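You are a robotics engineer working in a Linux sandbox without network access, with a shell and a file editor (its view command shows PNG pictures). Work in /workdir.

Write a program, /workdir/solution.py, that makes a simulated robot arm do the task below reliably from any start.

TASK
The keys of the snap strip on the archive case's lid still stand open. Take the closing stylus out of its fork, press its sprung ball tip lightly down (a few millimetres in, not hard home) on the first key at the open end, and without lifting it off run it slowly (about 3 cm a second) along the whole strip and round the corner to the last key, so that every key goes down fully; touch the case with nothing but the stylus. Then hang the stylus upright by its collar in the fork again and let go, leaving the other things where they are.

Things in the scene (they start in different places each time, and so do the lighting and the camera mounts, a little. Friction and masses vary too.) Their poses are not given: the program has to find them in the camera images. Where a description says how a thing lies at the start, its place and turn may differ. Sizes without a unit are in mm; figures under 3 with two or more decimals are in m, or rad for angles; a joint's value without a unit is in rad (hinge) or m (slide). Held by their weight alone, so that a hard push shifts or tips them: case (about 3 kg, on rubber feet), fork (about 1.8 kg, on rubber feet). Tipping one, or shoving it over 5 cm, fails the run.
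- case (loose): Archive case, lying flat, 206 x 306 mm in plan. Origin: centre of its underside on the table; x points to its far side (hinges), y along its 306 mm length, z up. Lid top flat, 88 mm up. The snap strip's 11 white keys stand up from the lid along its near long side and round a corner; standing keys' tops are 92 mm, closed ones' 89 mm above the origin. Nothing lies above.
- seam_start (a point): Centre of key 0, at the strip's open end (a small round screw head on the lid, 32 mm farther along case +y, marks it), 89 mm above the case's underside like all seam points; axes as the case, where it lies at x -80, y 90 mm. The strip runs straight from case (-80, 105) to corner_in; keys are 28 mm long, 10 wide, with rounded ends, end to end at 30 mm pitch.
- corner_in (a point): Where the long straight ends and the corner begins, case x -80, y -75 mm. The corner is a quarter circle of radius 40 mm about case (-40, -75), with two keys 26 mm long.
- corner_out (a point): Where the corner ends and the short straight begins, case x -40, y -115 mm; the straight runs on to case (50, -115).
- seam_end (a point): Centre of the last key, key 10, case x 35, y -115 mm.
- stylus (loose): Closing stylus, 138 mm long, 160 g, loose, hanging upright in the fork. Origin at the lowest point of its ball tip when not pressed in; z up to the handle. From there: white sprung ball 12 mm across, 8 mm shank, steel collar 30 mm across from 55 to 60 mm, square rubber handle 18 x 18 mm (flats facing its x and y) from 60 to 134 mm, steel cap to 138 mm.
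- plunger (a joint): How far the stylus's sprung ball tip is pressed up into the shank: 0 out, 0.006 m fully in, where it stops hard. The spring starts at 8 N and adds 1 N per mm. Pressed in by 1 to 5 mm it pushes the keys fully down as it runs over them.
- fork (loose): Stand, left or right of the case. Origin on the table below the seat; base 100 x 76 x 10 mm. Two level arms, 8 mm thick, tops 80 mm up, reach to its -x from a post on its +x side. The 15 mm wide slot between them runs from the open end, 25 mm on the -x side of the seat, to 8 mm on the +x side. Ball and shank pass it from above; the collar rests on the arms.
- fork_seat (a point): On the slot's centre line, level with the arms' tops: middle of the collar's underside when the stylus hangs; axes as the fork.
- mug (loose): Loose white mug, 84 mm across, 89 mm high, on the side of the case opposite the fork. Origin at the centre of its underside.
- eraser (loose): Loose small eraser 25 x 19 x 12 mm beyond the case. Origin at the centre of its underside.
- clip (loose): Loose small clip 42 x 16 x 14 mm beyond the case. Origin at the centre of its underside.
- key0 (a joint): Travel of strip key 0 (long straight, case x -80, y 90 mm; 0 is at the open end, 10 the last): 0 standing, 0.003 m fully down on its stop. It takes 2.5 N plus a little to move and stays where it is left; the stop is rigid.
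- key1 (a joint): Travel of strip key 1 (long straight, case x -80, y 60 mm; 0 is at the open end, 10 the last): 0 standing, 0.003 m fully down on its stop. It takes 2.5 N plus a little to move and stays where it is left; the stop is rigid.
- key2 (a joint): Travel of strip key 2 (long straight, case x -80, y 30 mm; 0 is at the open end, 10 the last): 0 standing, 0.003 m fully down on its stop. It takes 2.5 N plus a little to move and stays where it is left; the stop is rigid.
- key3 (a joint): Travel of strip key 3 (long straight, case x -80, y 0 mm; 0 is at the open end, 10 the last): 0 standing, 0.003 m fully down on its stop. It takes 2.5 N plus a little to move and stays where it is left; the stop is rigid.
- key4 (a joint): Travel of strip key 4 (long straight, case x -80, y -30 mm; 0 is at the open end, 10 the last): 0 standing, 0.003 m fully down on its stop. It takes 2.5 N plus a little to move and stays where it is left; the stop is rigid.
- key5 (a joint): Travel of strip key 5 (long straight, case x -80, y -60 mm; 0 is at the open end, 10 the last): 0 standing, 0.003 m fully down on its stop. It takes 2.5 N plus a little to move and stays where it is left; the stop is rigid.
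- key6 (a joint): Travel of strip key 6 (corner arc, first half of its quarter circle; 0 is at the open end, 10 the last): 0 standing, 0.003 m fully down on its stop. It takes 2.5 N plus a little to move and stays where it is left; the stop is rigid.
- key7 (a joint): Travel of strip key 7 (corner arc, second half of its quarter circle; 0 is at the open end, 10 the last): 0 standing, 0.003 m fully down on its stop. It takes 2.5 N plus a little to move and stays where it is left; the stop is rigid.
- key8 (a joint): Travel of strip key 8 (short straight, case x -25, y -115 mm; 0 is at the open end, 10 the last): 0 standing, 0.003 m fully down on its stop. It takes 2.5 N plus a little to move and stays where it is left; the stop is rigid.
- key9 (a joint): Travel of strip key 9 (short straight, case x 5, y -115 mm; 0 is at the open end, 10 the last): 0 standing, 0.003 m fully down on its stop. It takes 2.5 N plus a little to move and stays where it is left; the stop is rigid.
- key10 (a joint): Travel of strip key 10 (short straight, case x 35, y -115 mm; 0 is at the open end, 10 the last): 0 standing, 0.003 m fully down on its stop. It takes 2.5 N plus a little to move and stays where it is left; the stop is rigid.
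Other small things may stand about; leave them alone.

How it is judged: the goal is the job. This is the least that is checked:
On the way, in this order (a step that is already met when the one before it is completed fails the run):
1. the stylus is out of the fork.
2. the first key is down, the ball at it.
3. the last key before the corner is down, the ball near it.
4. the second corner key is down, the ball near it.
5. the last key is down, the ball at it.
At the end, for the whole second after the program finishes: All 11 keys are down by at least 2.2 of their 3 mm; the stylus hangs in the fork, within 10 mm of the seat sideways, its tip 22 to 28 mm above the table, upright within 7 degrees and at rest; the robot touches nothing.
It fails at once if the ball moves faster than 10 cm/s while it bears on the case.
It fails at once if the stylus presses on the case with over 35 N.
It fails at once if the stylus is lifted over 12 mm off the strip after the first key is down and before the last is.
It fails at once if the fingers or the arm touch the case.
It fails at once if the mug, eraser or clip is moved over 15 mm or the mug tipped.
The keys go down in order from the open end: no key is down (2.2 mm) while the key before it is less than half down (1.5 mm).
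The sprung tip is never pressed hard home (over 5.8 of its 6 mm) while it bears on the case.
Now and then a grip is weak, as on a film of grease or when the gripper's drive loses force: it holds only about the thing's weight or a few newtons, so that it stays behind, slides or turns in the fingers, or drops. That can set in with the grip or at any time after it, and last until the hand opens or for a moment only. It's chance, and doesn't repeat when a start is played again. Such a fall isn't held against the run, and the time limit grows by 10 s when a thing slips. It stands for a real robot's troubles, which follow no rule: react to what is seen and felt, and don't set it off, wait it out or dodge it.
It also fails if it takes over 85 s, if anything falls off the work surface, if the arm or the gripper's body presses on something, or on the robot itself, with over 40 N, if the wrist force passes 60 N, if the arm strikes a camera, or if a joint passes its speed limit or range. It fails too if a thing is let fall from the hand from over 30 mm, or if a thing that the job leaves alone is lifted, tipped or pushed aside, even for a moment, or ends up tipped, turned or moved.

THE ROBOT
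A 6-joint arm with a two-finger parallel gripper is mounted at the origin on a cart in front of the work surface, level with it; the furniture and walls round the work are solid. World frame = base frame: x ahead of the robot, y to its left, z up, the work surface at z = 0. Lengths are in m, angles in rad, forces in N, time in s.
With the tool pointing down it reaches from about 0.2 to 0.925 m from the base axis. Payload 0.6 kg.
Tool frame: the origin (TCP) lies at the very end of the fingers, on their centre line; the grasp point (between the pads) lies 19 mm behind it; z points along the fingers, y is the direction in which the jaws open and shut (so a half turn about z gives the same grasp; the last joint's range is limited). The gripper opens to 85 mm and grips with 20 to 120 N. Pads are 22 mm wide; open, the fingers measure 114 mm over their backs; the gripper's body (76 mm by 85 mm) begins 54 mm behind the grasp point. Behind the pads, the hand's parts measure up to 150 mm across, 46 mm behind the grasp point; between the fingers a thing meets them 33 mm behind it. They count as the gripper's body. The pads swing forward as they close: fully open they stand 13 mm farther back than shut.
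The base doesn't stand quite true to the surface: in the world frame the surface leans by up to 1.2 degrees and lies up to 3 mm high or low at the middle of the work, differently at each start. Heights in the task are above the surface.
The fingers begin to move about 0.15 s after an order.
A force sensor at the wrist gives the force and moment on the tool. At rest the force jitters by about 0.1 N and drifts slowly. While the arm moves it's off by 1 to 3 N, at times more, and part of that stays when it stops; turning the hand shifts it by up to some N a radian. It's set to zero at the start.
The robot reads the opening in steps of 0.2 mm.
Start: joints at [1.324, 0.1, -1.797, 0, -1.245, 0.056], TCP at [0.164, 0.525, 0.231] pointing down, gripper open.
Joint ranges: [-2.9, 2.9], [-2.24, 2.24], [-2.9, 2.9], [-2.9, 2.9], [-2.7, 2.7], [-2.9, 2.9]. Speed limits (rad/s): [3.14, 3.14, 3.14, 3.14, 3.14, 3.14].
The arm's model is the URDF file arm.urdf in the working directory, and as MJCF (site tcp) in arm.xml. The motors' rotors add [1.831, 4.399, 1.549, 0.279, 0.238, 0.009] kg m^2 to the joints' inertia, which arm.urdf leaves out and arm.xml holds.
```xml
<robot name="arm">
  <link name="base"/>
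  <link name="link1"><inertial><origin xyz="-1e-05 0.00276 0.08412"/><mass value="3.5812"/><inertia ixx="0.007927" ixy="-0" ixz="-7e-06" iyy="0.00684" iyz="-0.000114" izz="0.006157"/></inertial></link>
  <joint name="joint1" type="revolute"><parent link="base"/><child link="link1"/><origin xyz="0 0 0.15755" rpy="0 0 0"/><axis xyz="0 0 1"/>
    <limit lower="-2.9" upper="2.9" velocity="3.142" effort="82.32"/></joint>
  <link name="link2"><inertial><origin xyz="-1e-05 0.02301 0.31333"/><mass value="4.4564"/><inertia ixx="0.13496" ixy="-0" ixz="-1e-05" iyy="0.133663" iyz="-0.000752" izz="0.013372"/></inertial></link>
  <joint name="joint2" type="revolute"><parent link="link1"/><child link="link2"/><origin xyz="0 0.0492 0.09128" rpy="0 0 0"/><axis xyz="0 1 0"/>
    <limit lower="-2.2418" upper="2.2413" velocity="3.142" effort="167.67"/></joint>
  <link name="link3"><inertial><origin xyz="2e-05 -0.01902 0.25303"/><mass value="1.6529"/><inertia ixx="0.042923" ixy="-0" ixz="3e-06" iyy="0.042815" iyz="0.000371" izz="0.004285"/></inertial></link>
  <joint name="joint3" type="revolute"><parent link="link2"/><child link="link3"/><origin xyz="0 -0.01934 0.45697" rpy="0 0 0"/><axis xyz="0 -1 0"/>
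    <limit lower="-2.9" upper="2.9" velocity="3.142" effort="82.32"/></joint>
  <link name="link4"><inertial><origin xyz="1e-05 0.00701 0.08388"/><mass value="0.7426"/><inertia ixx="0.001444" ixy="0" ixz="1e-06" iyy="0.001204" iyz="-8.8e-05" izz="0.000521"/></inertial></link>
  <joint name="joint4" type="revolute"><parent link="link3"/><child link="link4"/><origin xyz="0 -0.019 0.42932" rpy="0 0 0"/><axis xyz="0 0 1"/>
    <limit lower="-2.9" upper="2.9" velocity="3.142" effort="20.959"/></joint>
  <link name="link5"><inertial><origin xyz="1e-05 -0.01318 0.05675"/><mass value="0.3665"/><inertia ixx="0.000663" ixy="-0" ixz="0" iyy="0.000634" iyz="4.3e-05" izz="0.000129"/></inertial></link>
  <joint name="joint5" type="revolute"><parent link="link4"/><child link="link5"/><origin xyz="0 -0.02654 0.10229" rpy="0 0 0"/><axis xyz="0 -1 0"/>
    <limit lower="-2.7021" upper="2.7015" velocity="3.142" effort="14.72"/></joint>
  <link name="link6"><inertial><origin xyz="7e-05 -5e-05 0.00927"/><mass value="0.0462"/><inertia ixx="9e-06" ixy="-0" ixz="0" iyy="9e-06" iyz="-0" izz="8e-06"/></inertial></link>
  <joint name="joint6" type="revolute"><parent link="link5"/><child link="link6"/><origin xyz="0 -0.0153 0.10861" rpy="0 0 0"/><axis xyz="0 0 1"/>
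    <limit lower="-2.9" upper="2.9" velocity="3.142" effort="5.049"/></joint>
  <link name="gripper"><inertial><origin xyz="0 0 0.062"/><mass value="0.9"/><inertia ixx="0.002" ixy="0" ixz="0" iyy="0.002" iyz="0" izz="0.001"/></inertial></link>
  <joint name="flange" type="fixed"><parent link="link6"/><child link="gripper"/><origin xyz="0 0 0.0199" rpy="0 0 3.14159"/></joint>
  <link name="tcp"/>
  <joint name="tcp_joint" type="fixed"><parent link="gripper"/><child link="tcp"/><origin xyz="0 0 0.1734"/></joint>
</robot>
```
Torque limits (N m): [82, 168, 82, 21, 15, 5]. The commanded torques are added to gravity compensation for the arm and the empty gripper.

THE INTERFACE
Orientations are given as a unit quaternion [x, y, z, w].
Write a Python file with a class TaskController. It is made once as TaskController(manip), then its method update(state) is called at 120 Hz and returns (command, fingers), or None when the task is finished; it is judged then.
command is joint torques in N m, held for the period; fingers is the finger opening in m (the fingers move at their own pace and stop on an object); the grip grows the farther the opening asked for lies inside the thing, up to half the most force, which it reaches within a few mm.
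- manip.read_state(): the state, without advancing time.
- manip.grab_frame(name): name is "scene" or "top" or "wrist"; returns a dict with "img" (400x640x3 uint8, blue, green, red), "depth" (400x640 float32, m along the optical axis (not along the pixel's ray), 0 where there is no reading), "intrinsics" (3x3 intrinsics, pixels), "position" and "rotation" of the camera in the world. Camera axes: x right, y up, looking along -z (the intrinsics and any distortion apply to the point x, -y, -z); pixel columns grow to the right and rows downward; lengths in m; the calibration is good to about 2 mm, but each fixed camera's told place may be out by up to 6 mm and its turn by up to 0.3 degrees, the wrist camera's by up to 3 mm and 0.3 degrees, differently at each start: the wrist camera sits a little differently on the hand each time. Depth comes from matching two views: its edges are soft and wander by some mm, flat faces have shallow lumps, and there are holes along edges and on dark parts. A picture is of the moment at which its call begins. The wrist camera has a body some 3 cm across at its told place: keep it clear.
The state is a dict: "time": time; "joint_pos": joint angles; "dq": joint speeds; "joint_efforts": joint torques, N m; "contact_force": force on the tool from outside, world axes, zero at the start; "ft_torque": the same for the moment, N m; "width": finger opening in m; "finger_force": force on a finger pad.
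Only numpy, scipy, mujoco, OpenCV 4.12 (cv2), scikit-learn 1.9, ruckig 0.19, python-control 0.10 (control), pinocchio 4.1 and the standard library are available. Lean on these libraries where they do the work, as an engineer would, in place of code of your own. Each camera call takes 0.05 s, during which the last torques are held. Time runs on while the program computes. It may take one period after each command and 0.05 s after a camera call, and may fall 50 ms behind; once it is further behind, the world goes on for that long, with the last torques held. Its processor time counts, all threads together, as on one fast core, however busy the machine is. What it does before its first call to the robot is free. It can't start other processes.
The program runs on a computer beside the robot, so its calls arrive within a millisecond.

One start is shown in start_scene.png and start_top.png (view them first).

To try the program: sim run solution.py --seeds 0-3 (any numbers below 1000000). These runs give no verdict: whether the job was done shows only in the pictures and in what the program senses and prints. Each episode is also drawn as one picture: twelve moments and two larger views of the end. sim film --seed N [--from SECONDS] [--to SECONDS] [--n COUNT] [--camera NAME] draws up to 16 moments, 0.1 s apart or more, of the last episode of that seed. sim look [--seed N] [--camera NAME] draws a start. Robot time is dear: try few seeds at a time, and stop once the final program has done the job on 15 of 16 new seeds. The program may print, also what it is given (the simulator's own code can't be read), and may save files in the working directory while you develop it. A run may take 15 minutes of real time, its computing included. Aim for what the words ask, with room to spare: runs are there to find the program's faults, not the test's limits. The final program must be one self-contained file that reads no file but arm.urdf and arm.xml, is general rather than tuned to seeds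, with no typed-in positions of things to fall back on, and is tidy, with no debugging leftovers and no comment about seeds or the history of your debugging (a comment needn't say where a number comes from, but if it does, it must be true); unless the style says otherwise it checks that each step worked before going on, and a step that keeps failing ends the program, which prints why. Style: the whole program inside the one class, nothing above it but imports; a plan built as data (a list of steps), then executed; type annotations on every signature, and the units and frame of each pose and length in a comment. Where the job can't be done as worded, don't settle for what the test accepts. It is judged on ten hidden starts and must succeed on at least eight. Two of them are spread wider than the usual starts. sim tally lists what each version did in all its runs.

View /workdir/start_scene.png

View /workdir/start_top.png

```bash
cd /workdir; ls -la; cat arm.xml; sim --help; sim run --help; sim look --help; sim film --help; nproc
```

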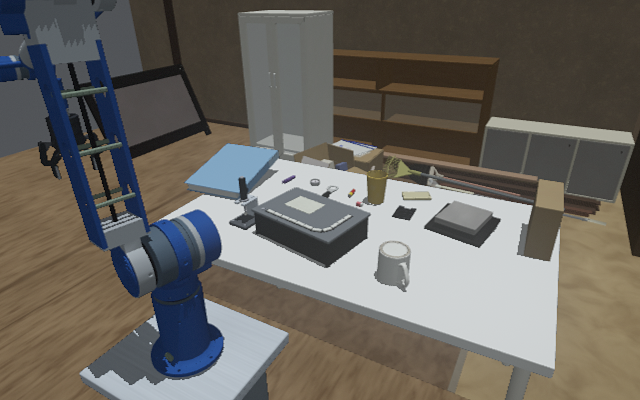

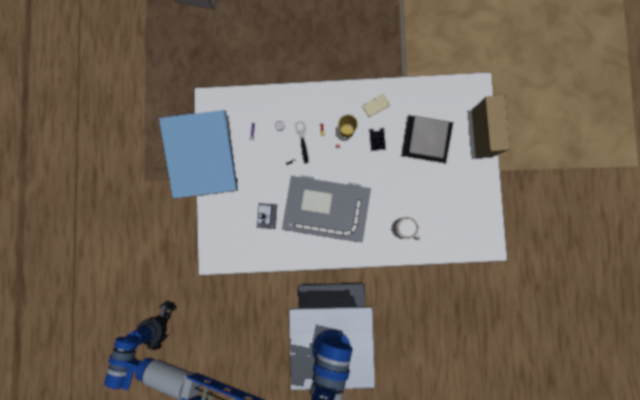

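```text
total 624
drwxr-xr-x  3 agent agent   4096 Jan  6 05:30 .
drwxr-xr-x 23 root  root    4096 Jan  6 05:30 ..
-rw-r--r--  1 agent agent   3026 Jan  1  1970 arm.urdf
-rw-r--r--  1 agent agent   2065 Jan  1  1970 arm.xml
drwxr-xr-x  2 agent agent   4096 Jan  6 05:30 pics
-rw-r--r--  1 agent agent 332672 Jan  1  1970 start_scene.png
-rw-r--r--  1 agent agent 279840 Jan  1  1970 start_top.png
<mujoco model="arm">
  <compiler angle="radian" eulerseq="XYZ"/>
  <worldbody>
    <body name="link1" pos="0 0 0.15755" euler="0 0 0">
      <joint name="joint1" axis="0 0 1" range="-2.9 2.9" armature="1.83"/>
      <inertial pos="-1e-05 0.00276 0.08412" mass="3.5812" fullinertia="0.007927 0.00684 0.006157 -0 -7e-06 -0.000114"/>
      <body name="link2" pos="0 0.0492 0.09128" euler="0 0 0">
        <joint name="joint2" axis="0 1 0" range="-2.2418 2.2413" armature="4.4"/>
        <inertial pos="-1e-05 0.02301 0.31333" mass="4.4564" fullinertia="0.13496 0.133663 0.013372 -0 -1e-05 -0.000752"/>
        <body name="link3" pos="0 -0.01934 0.45697" euler="0 0 0">
          <joint name="joint3" axis="0 -1 0" range="-2.9 2.9" armature="1.55"/>
          <inertial pos="2e-05 -0.01902 0.25303" mass="1.6529" fullinertia="0.042923 0.042815 0.004285 -0 3e-06 0.000371"/>
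          <body name="link4" pos="0 -0.019 0.42932" euler="0 0 0">
            <joint name="joint4" axis="0 0 1" range="-2.9 2.9" armature="0.279"/>
            <inertial pos="1e-05 0.00701 0.08388" mass="0.7426" fullinertia="0.001444 0.001204 0.000521 0 1e-06 -8.8e-05"/>
            <body name="link5" pos="0 -0.02654 0.10229" euler="0 0 0">
              <joint name="joint5" axis="0 -1 0" range="-2.7021 2.7015" armature="0.238"/>
              <inertial pos="1e-05 -0.01318 0.05675" mass="0.3665" fullinertia="0.000663 0.000634 0.000129 -0 0 4.3e-05"/>
              <body name="link6" pos="0 -0.0153 0.10861" euler="0 0 0">
                <joint name="joint6" axis="0 0 1" range="-2.9 2.9" armature="0.00859"/>
                <inertial pos="7e-05 -5e-05 0.00927" mass="0.0462" fullinertia="9e-06 9e-06 8e-06 -0 0 -0"/>
                <body name="gripper" pos="0 0 0.0199" euler="0 0 3.14159">
                  <inertial pos="0 0 0.062" mass="0.9" diaginertia="0.002 0.002 0.001"/>
                  <site name="tcp" pos="0 0 0.1734"/>
                </body>
              </body>
            </body>
          </body>
        </body>
      </body>
    </body>
  </worldbody>
</mujoco>usage: sim [-h] {run,look,film,tally} ...

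positional arguments:
  {run,look,film,tally}

options:
  -h, --help            show this help message and exit
usage: sim run [-h] [--seeds SEEDS] [--film] program

positional arguments:
  program

options:
  -h, --help     show this help message and exit
  --seeds SEEDS
  --film
usage: sim look [-h] [--seed SEED] [--camera CAMERA]

options:
  -h, --help       show this help message and exit
  --seed SEED
  --camera CAMERA
usage: sim film [-h] [--seed SEED] [--from START] [--to STOP] [--n N]
                [--camera CAMERA]

options:
  -h, --help       show this help message and exit
  --seed SEED
  --from START
  --to STOP
  --n N
  --camera CAMERA
4
```

```bash
cd /workdir; for s in 1 2 3 4 5 6; do sim look --seed $s --camera top; sim look --seed $s --camera scene; done; sim look --seed 1 --camera wrist; ls pics; sim tally; python -c "import matplotlib; print(matplotlib.__version__)"
```

```text
picture: /workdir/pics/look_1.png
picture: /workdir/pics/look_2.png
picture: /workdir/pics/look_3.png
picture: /workdir/pics/look_4.png
picture: /workdir/pics/look_5.png
picture: /workdir/pics/look_6.png
picture: /workdir/pics/look_7.png
picture: /workdir/pics/look_8.png
picture: /workdir/pics/look_9.png
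picture: /workdir/pics/look_10.png
picture: /workdir/pics/look_11.png
picture: /workdir/pics/look_12.png
picture: /workdir/pics/look_13.png
look_1.png
look_10.png
look_11.png
look_12.png
look_13.png
look_2.png
look_3.png
look_4.png
look_5.png
look_6.png
look_7.png
look_8.png
look_9.png
no runs yet
3.11.2
```

```bash
cd /workdir; python -c "
import cv2,numpy as np
I=[cv2.imread(f'pics/look_{i}.png') for i in range(1,14)]
print([i.shape for i in I])
cv2.imwrite('m1.png',np.vstack([np.hstack(I[4*k:4*k+4]) for k in range(3)]))
"
```

View /workdir/m1.png

View /workdir/pics/look_13.png

```text
[(400, 640, 3), (400, 640, 3), (400, 640, 3), (400, 640, 3), (400, 640, 3), (400, 640, 3), (400, 640, 3), (400, 640, 3), (400, 640, 3), (400, 640, 3), (400, 640, 3), (400, 640, 3), (400, 640, 3)]
```

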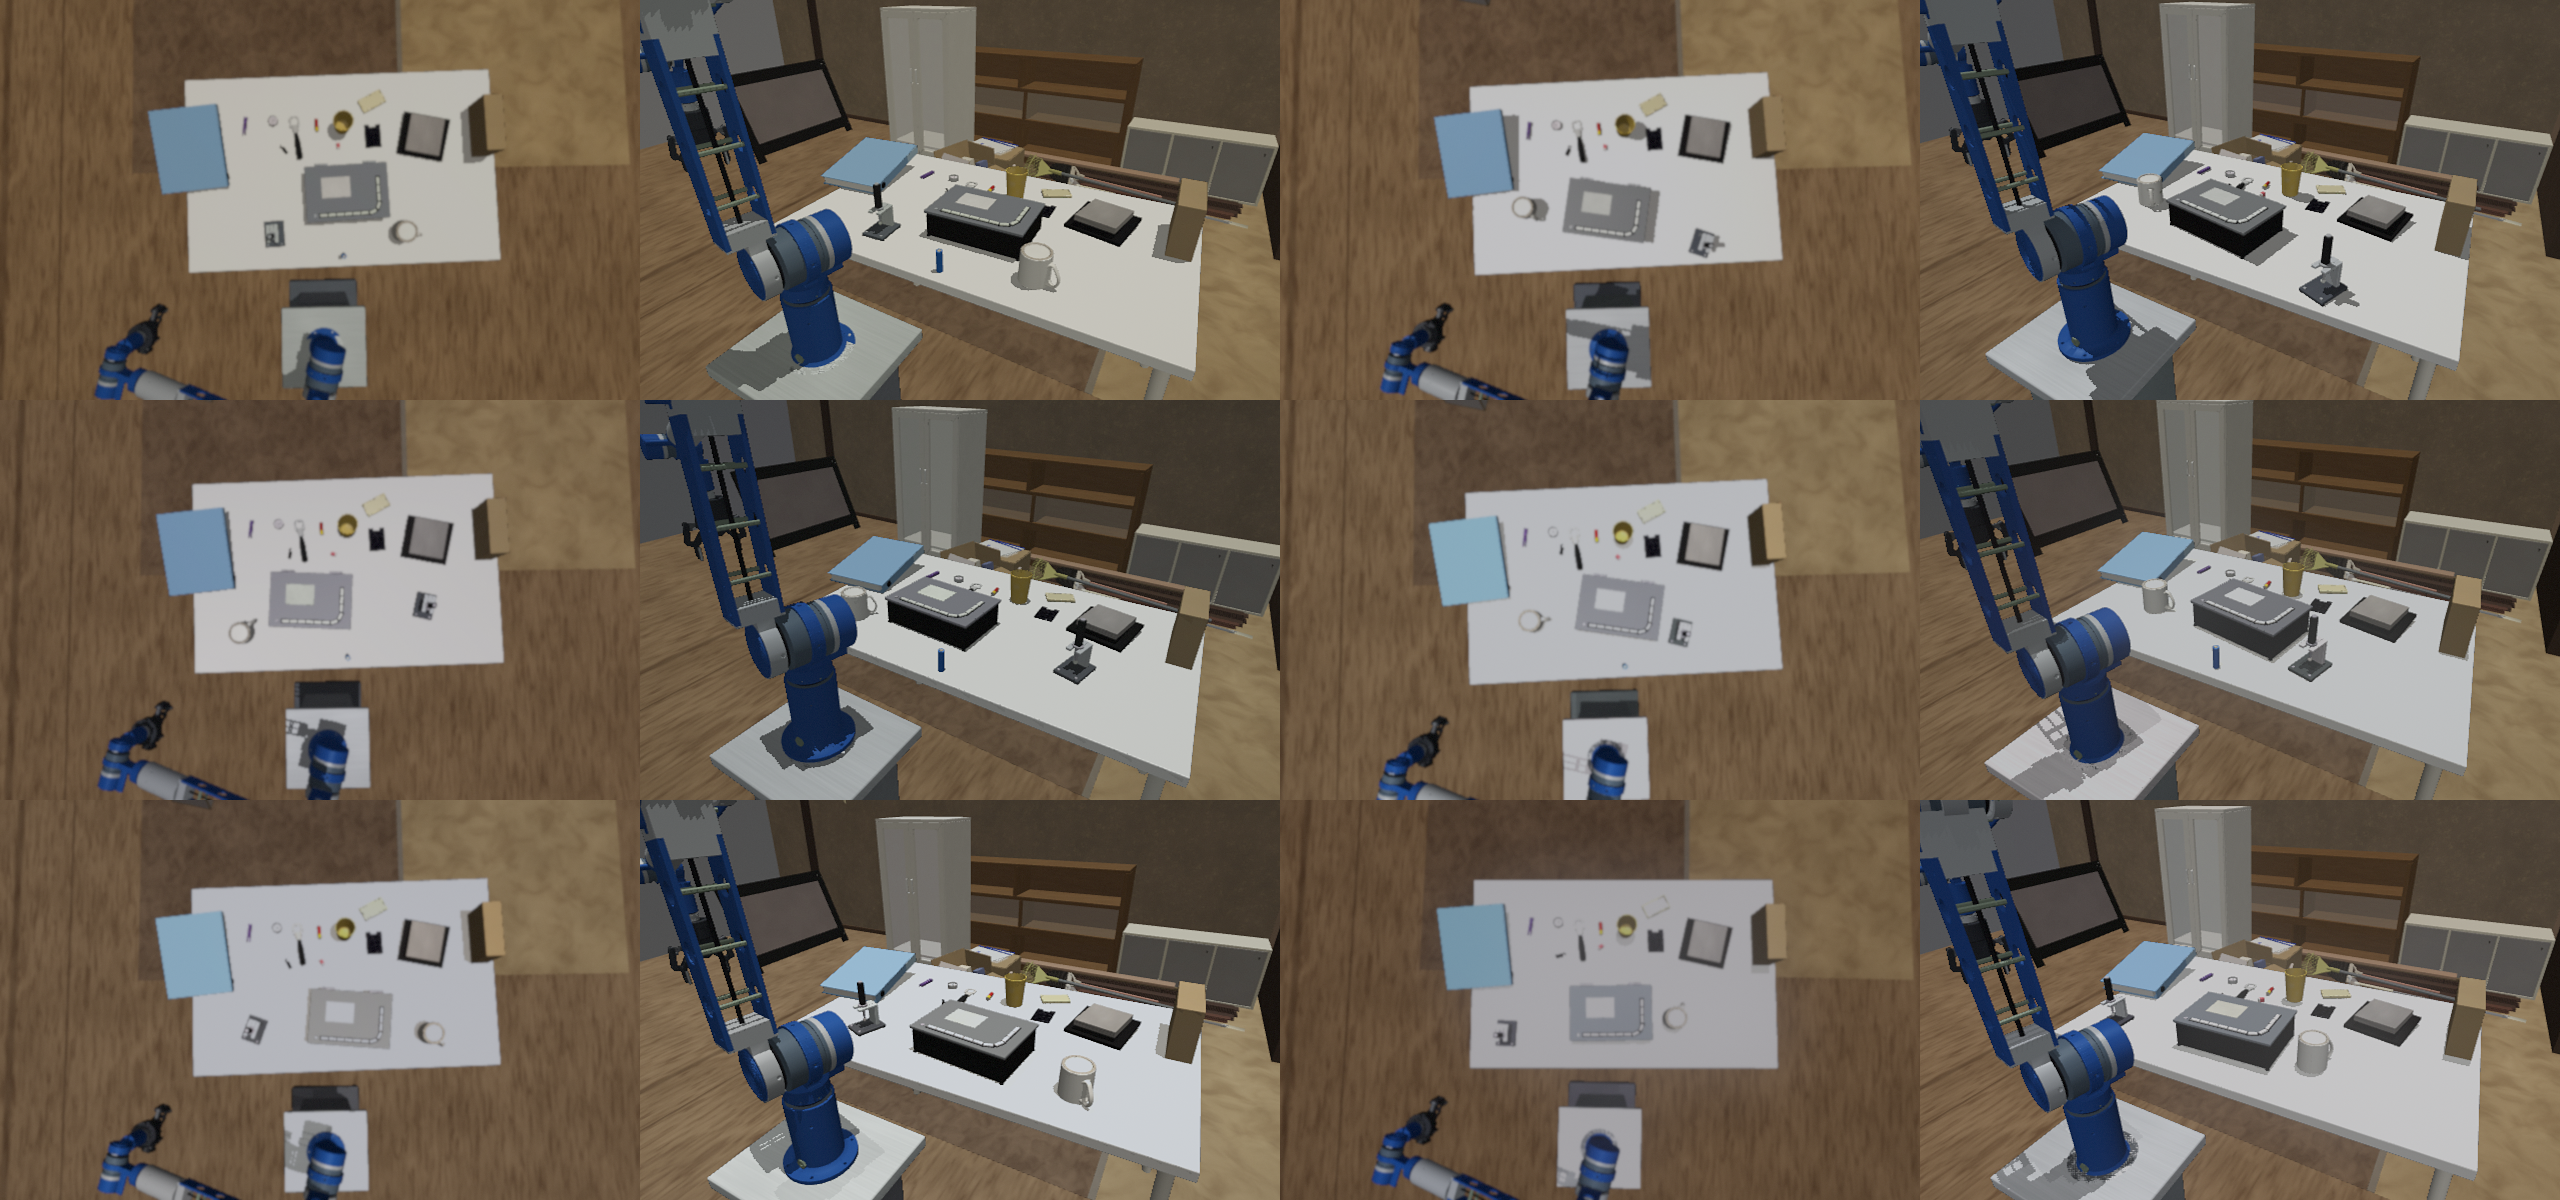

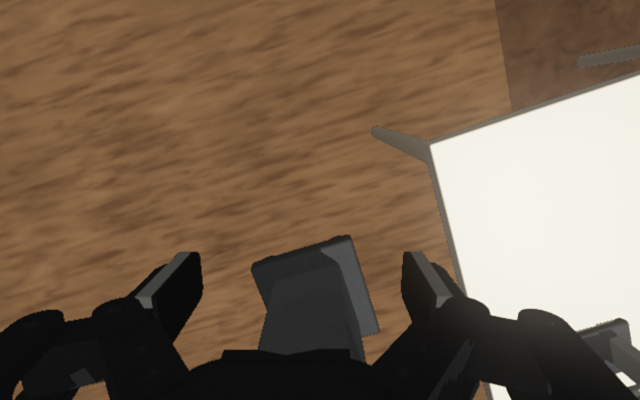

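```bash
cd /workdir; mkdir -p dev data; cat > dev/probe.py <<'E'
import numpy as np, mujoco, pickle, time
from scipy.spatial.transform import Rotation as Rot
class TaskController:
    def __init__(s, manip):
        s.m=mujoco.MjModel.from_xml_path('arm.xml'); s.d=mujoco.MjData(s.m); s.manip=manip
        s.g=s.run(); s.log=[]; s.fr=[]; s.q=None; s.I=np.zeros(6); s.w=0.085
    def fk(s,q):
        s.d.qpos[:]=q; mujoco.mj_kinematics(s.m,s.d); mujoco.mj_comPos(s.m,s.d)
        J=np.zeros((6,6)); mujoco.mj_jacSite(s.m,s.d,J[:3],J[3:],0)
        return s.d.site_xpos[0].copy(), s.d.site_xmat[0].reshape(3,3).copy(), J
    def ik(s,p,R,q):
        q=q.copy()
        for i in range(100):
            a,B,J=s.fk(q); e=np.r_[p-a,Rot.from_matrix(R@B.T).as_rotvec()]
            dq=np.linalg.solve(J.T@J+1e-6*np.eye(6),J.T@e); q+=dq*min(1,0.2/(abs(dq).max()+1e-12))
        return q
    def move(s,p,yaw,T):
        R=Rot.from_euler('z',yaw).as_matrix()@np.diag([-1,1,-1.])
        q0=s.q.copy(); q1=s.ik(np.array(p),R,q0); print(q1.round(2))
        n=int(T*120)
        for i in range(1,n+1):
            u=i/n; s.q=q0+(q1-q0)*(10*u**3-15*u**4+6*u**5); s.v=(q1-q0)*(30*u**2-60*u**3+30*u**4)/T; s.a=(q1-q0)*(60*u-180*u*u+120*u**3)/T/T
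            yield
        for i in range(60): yield
    def snap(s,n):
        f=s.manip.grab_frame(n); f['name']=n; f['q']=np.array(s.st['joint_pos']); s.fr.append(f)
        for i in range(10): yield
    def run(s):
        print(s.st, s.fk(s.q)[:2])
        for n in ['top','top','scene','scene','wrist']: yield from s.snap(n)
        yield from s.move([0.42,0.0,0.32],0,2.5)
        yield from s.snap('wrist'); yield from s.snap('wrist')
        yield from s.move([0.42,0.25,0.26],0,1.5)
        yield from s.snap('wrist')
        yield from s.move([0.42,-0.25,0.26],0,2)
        yield from s.snap('wrist')
        yield from s.move([0.45,0.0,0.22],0,1.5)
        yield from s.snap('wrist')
        s.w=0.0
        yield from s.move([0.45,0.0,0.22],1.57,1.5)
        yield from s.snap('wrist')
        s.w=0.03
        yield from s.move([0.45,0.1,0.22],1.57,4)
        yield from s.snap('wrist')
        pickle.dump((s.fr,s.log),open('data/probe_%d.pkl'%(time.time()*1000%1e8),'wb'))
    def update(s,st):
        s.st=st; q=np.array(st['joint_pos']); dq=np.array(st['dq'])
        if s.q is None: s.q=q.copy(); s.v=np.zeros(6); s.a=np.zeros(6)
        try: next(s.g)
        except StopIteration: return None
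        s.d.qpos[:]=q; s.d.qvel[:]=0; mujoco.mj_forward(s.m,s.d); M=np.zeros((6,6)); 
        for i in range(6): mujoco.mj_mulM(s.m,s.d,M[i],np.eye(6)[i])
        w=20; e=s.q-q; s.I+=e/120
        tau=M@(s.a+w*w*e+2*0.9*w*(s.v-dq)+w*w*4*s.I)
        s.log.append(np.r_[st['time'],q,dq,s.q,s.v,s.a,tau,st['joint_efforts'],st['contact_force'],st['ft_torque'],st['width'],st['finger_force'],s.w])
        return tau,s.w
E
time sim run dev/probe.py --seeds 1-2; ls data
```

```text
seed 1: ran (18.9 s)
  peaks (forces smoothed over 0.04 s; joint_speed as a share of its limit): {'wrist_N': 0.74, 'joint_speed': 0.71}
  printed:
    {'time': 0.0, 'joint_pos': array([ 1.32441495e+00,  1.00314684e-01, -1.79842372e+00,  6.72872059e-05,
           -1.24474473e+00,  5.64006497e-02]), 'dq': array([-0.0004753 ,  0.0004958 , -0.0021862 , -0.00011712,  0.00273788,
            0.00212157]), 'joint_efforts': array([-2.80908959e-01, -1.68290291e+01,  1.40157569e+01, -4.85032978e-01,
            3.24508192e-02,  8.93444580e-03]), 'contact_force': array([0., 0., 0.]), 'ft_torque': array([0.00824534, 0.00549658, 0.00310694]), 'finger_force': 0.0, 'width': 0.08531000000000001} (array([0.16379586, 0.524357  , 0.23036138]), array([[ 2.98194435e-01,  9.54505006e-01, -5.22897059e-04],
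           [ 9.54503276e-01, -2.98194890e-01, -1.81783928e-03],
           [-1.89106192e-03,  4.29625993e-05, -9.99998211e-01]]))
    [ 0.07 -0.24 -1.94 -0.   -1.44 -3.07]
    [ 0.6  -0.05 -1.9  -0.   -1.3  -2.54]
    [-0.47 -0.05 -1.9   0.   -1.3  -3.62]
    [ 0.07 -0.11 -2.03  0.   -1.22 -3.07]
    [ 0.07 -0.11 -2.03  0.   -1.22 -4.64]
    [ 0.29 -0.09 -2.01 -0.   -1.22 -4.43]
seed 2: ran (18.9 s)
  peaks (forces smoothed over 0.04 s; joint_speed as a share of its limit): {'wrist_N': 0.74, 'joint_speed': 0.71}
  printed:
    {'time': 0.0, 'joint_pos': array([ 1.32440048e+00,  1.00328182e-01, -1.79841244e+00,  5.82930053e-05,
           -1.24473207e+00,  5.64020388e-02]), 'dq': array([-0.00079053, -0.00107758,  0.0015681 ,  0.00089703,  0.0015172 ,
           -0.00194116]), 'joint_efforts': array([ 4.68717848e-02, -1.72957138e+01,  1.38847421e+01, -4.53727434e-01,
           -1.43236816e-02, -6.90768877e-03]), 'contact_force': array([0., 0., 0.]), 'ft_torque': array([-0.00012658,  0.00119787,  0.0009033 ]), 'finger_force': 0.0, 'width': 0.08531000000000001} (array([0.16380815, 0.52436276, 0.23036   ]), array([[ 2.98206831e-01,  9.54501139e-01, -5.12113740e-04],
           [ 9.54499424e-01, -2.98207266e-01, -1.80978538e-03],
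           [-1.88015825e-03,  5.08780930e-05, -9.99998231e-01]]))
    [ 0.07 -0.24 -1.94  0.   -1.44 -3.07]
    [ 0.6  -0.05 -1.9  -0.   -1.3  -2.54]
    [-0.47 -0.05 -1.9   0.   -1.3  -3.62]
    [ 0.07 -0.11 -2.03  0.   -1.22 -3.07]
    [ 0.07 -0.11 -2.03  0.   -1.22 -4.64]
    [ 0.29 -0.09 -2.01  0.   -1.22 -4.43]
seed 1 drawn, picture: /workdir/pics/film_2_1.png
seed 2 drawn, picture: /workdir/pics/film_2_2.png
2 run
probe_13521431.pkl
probe_13522354.pkl

real	0m27.368s
user	0m0.023s
sys	0m0.008s
```

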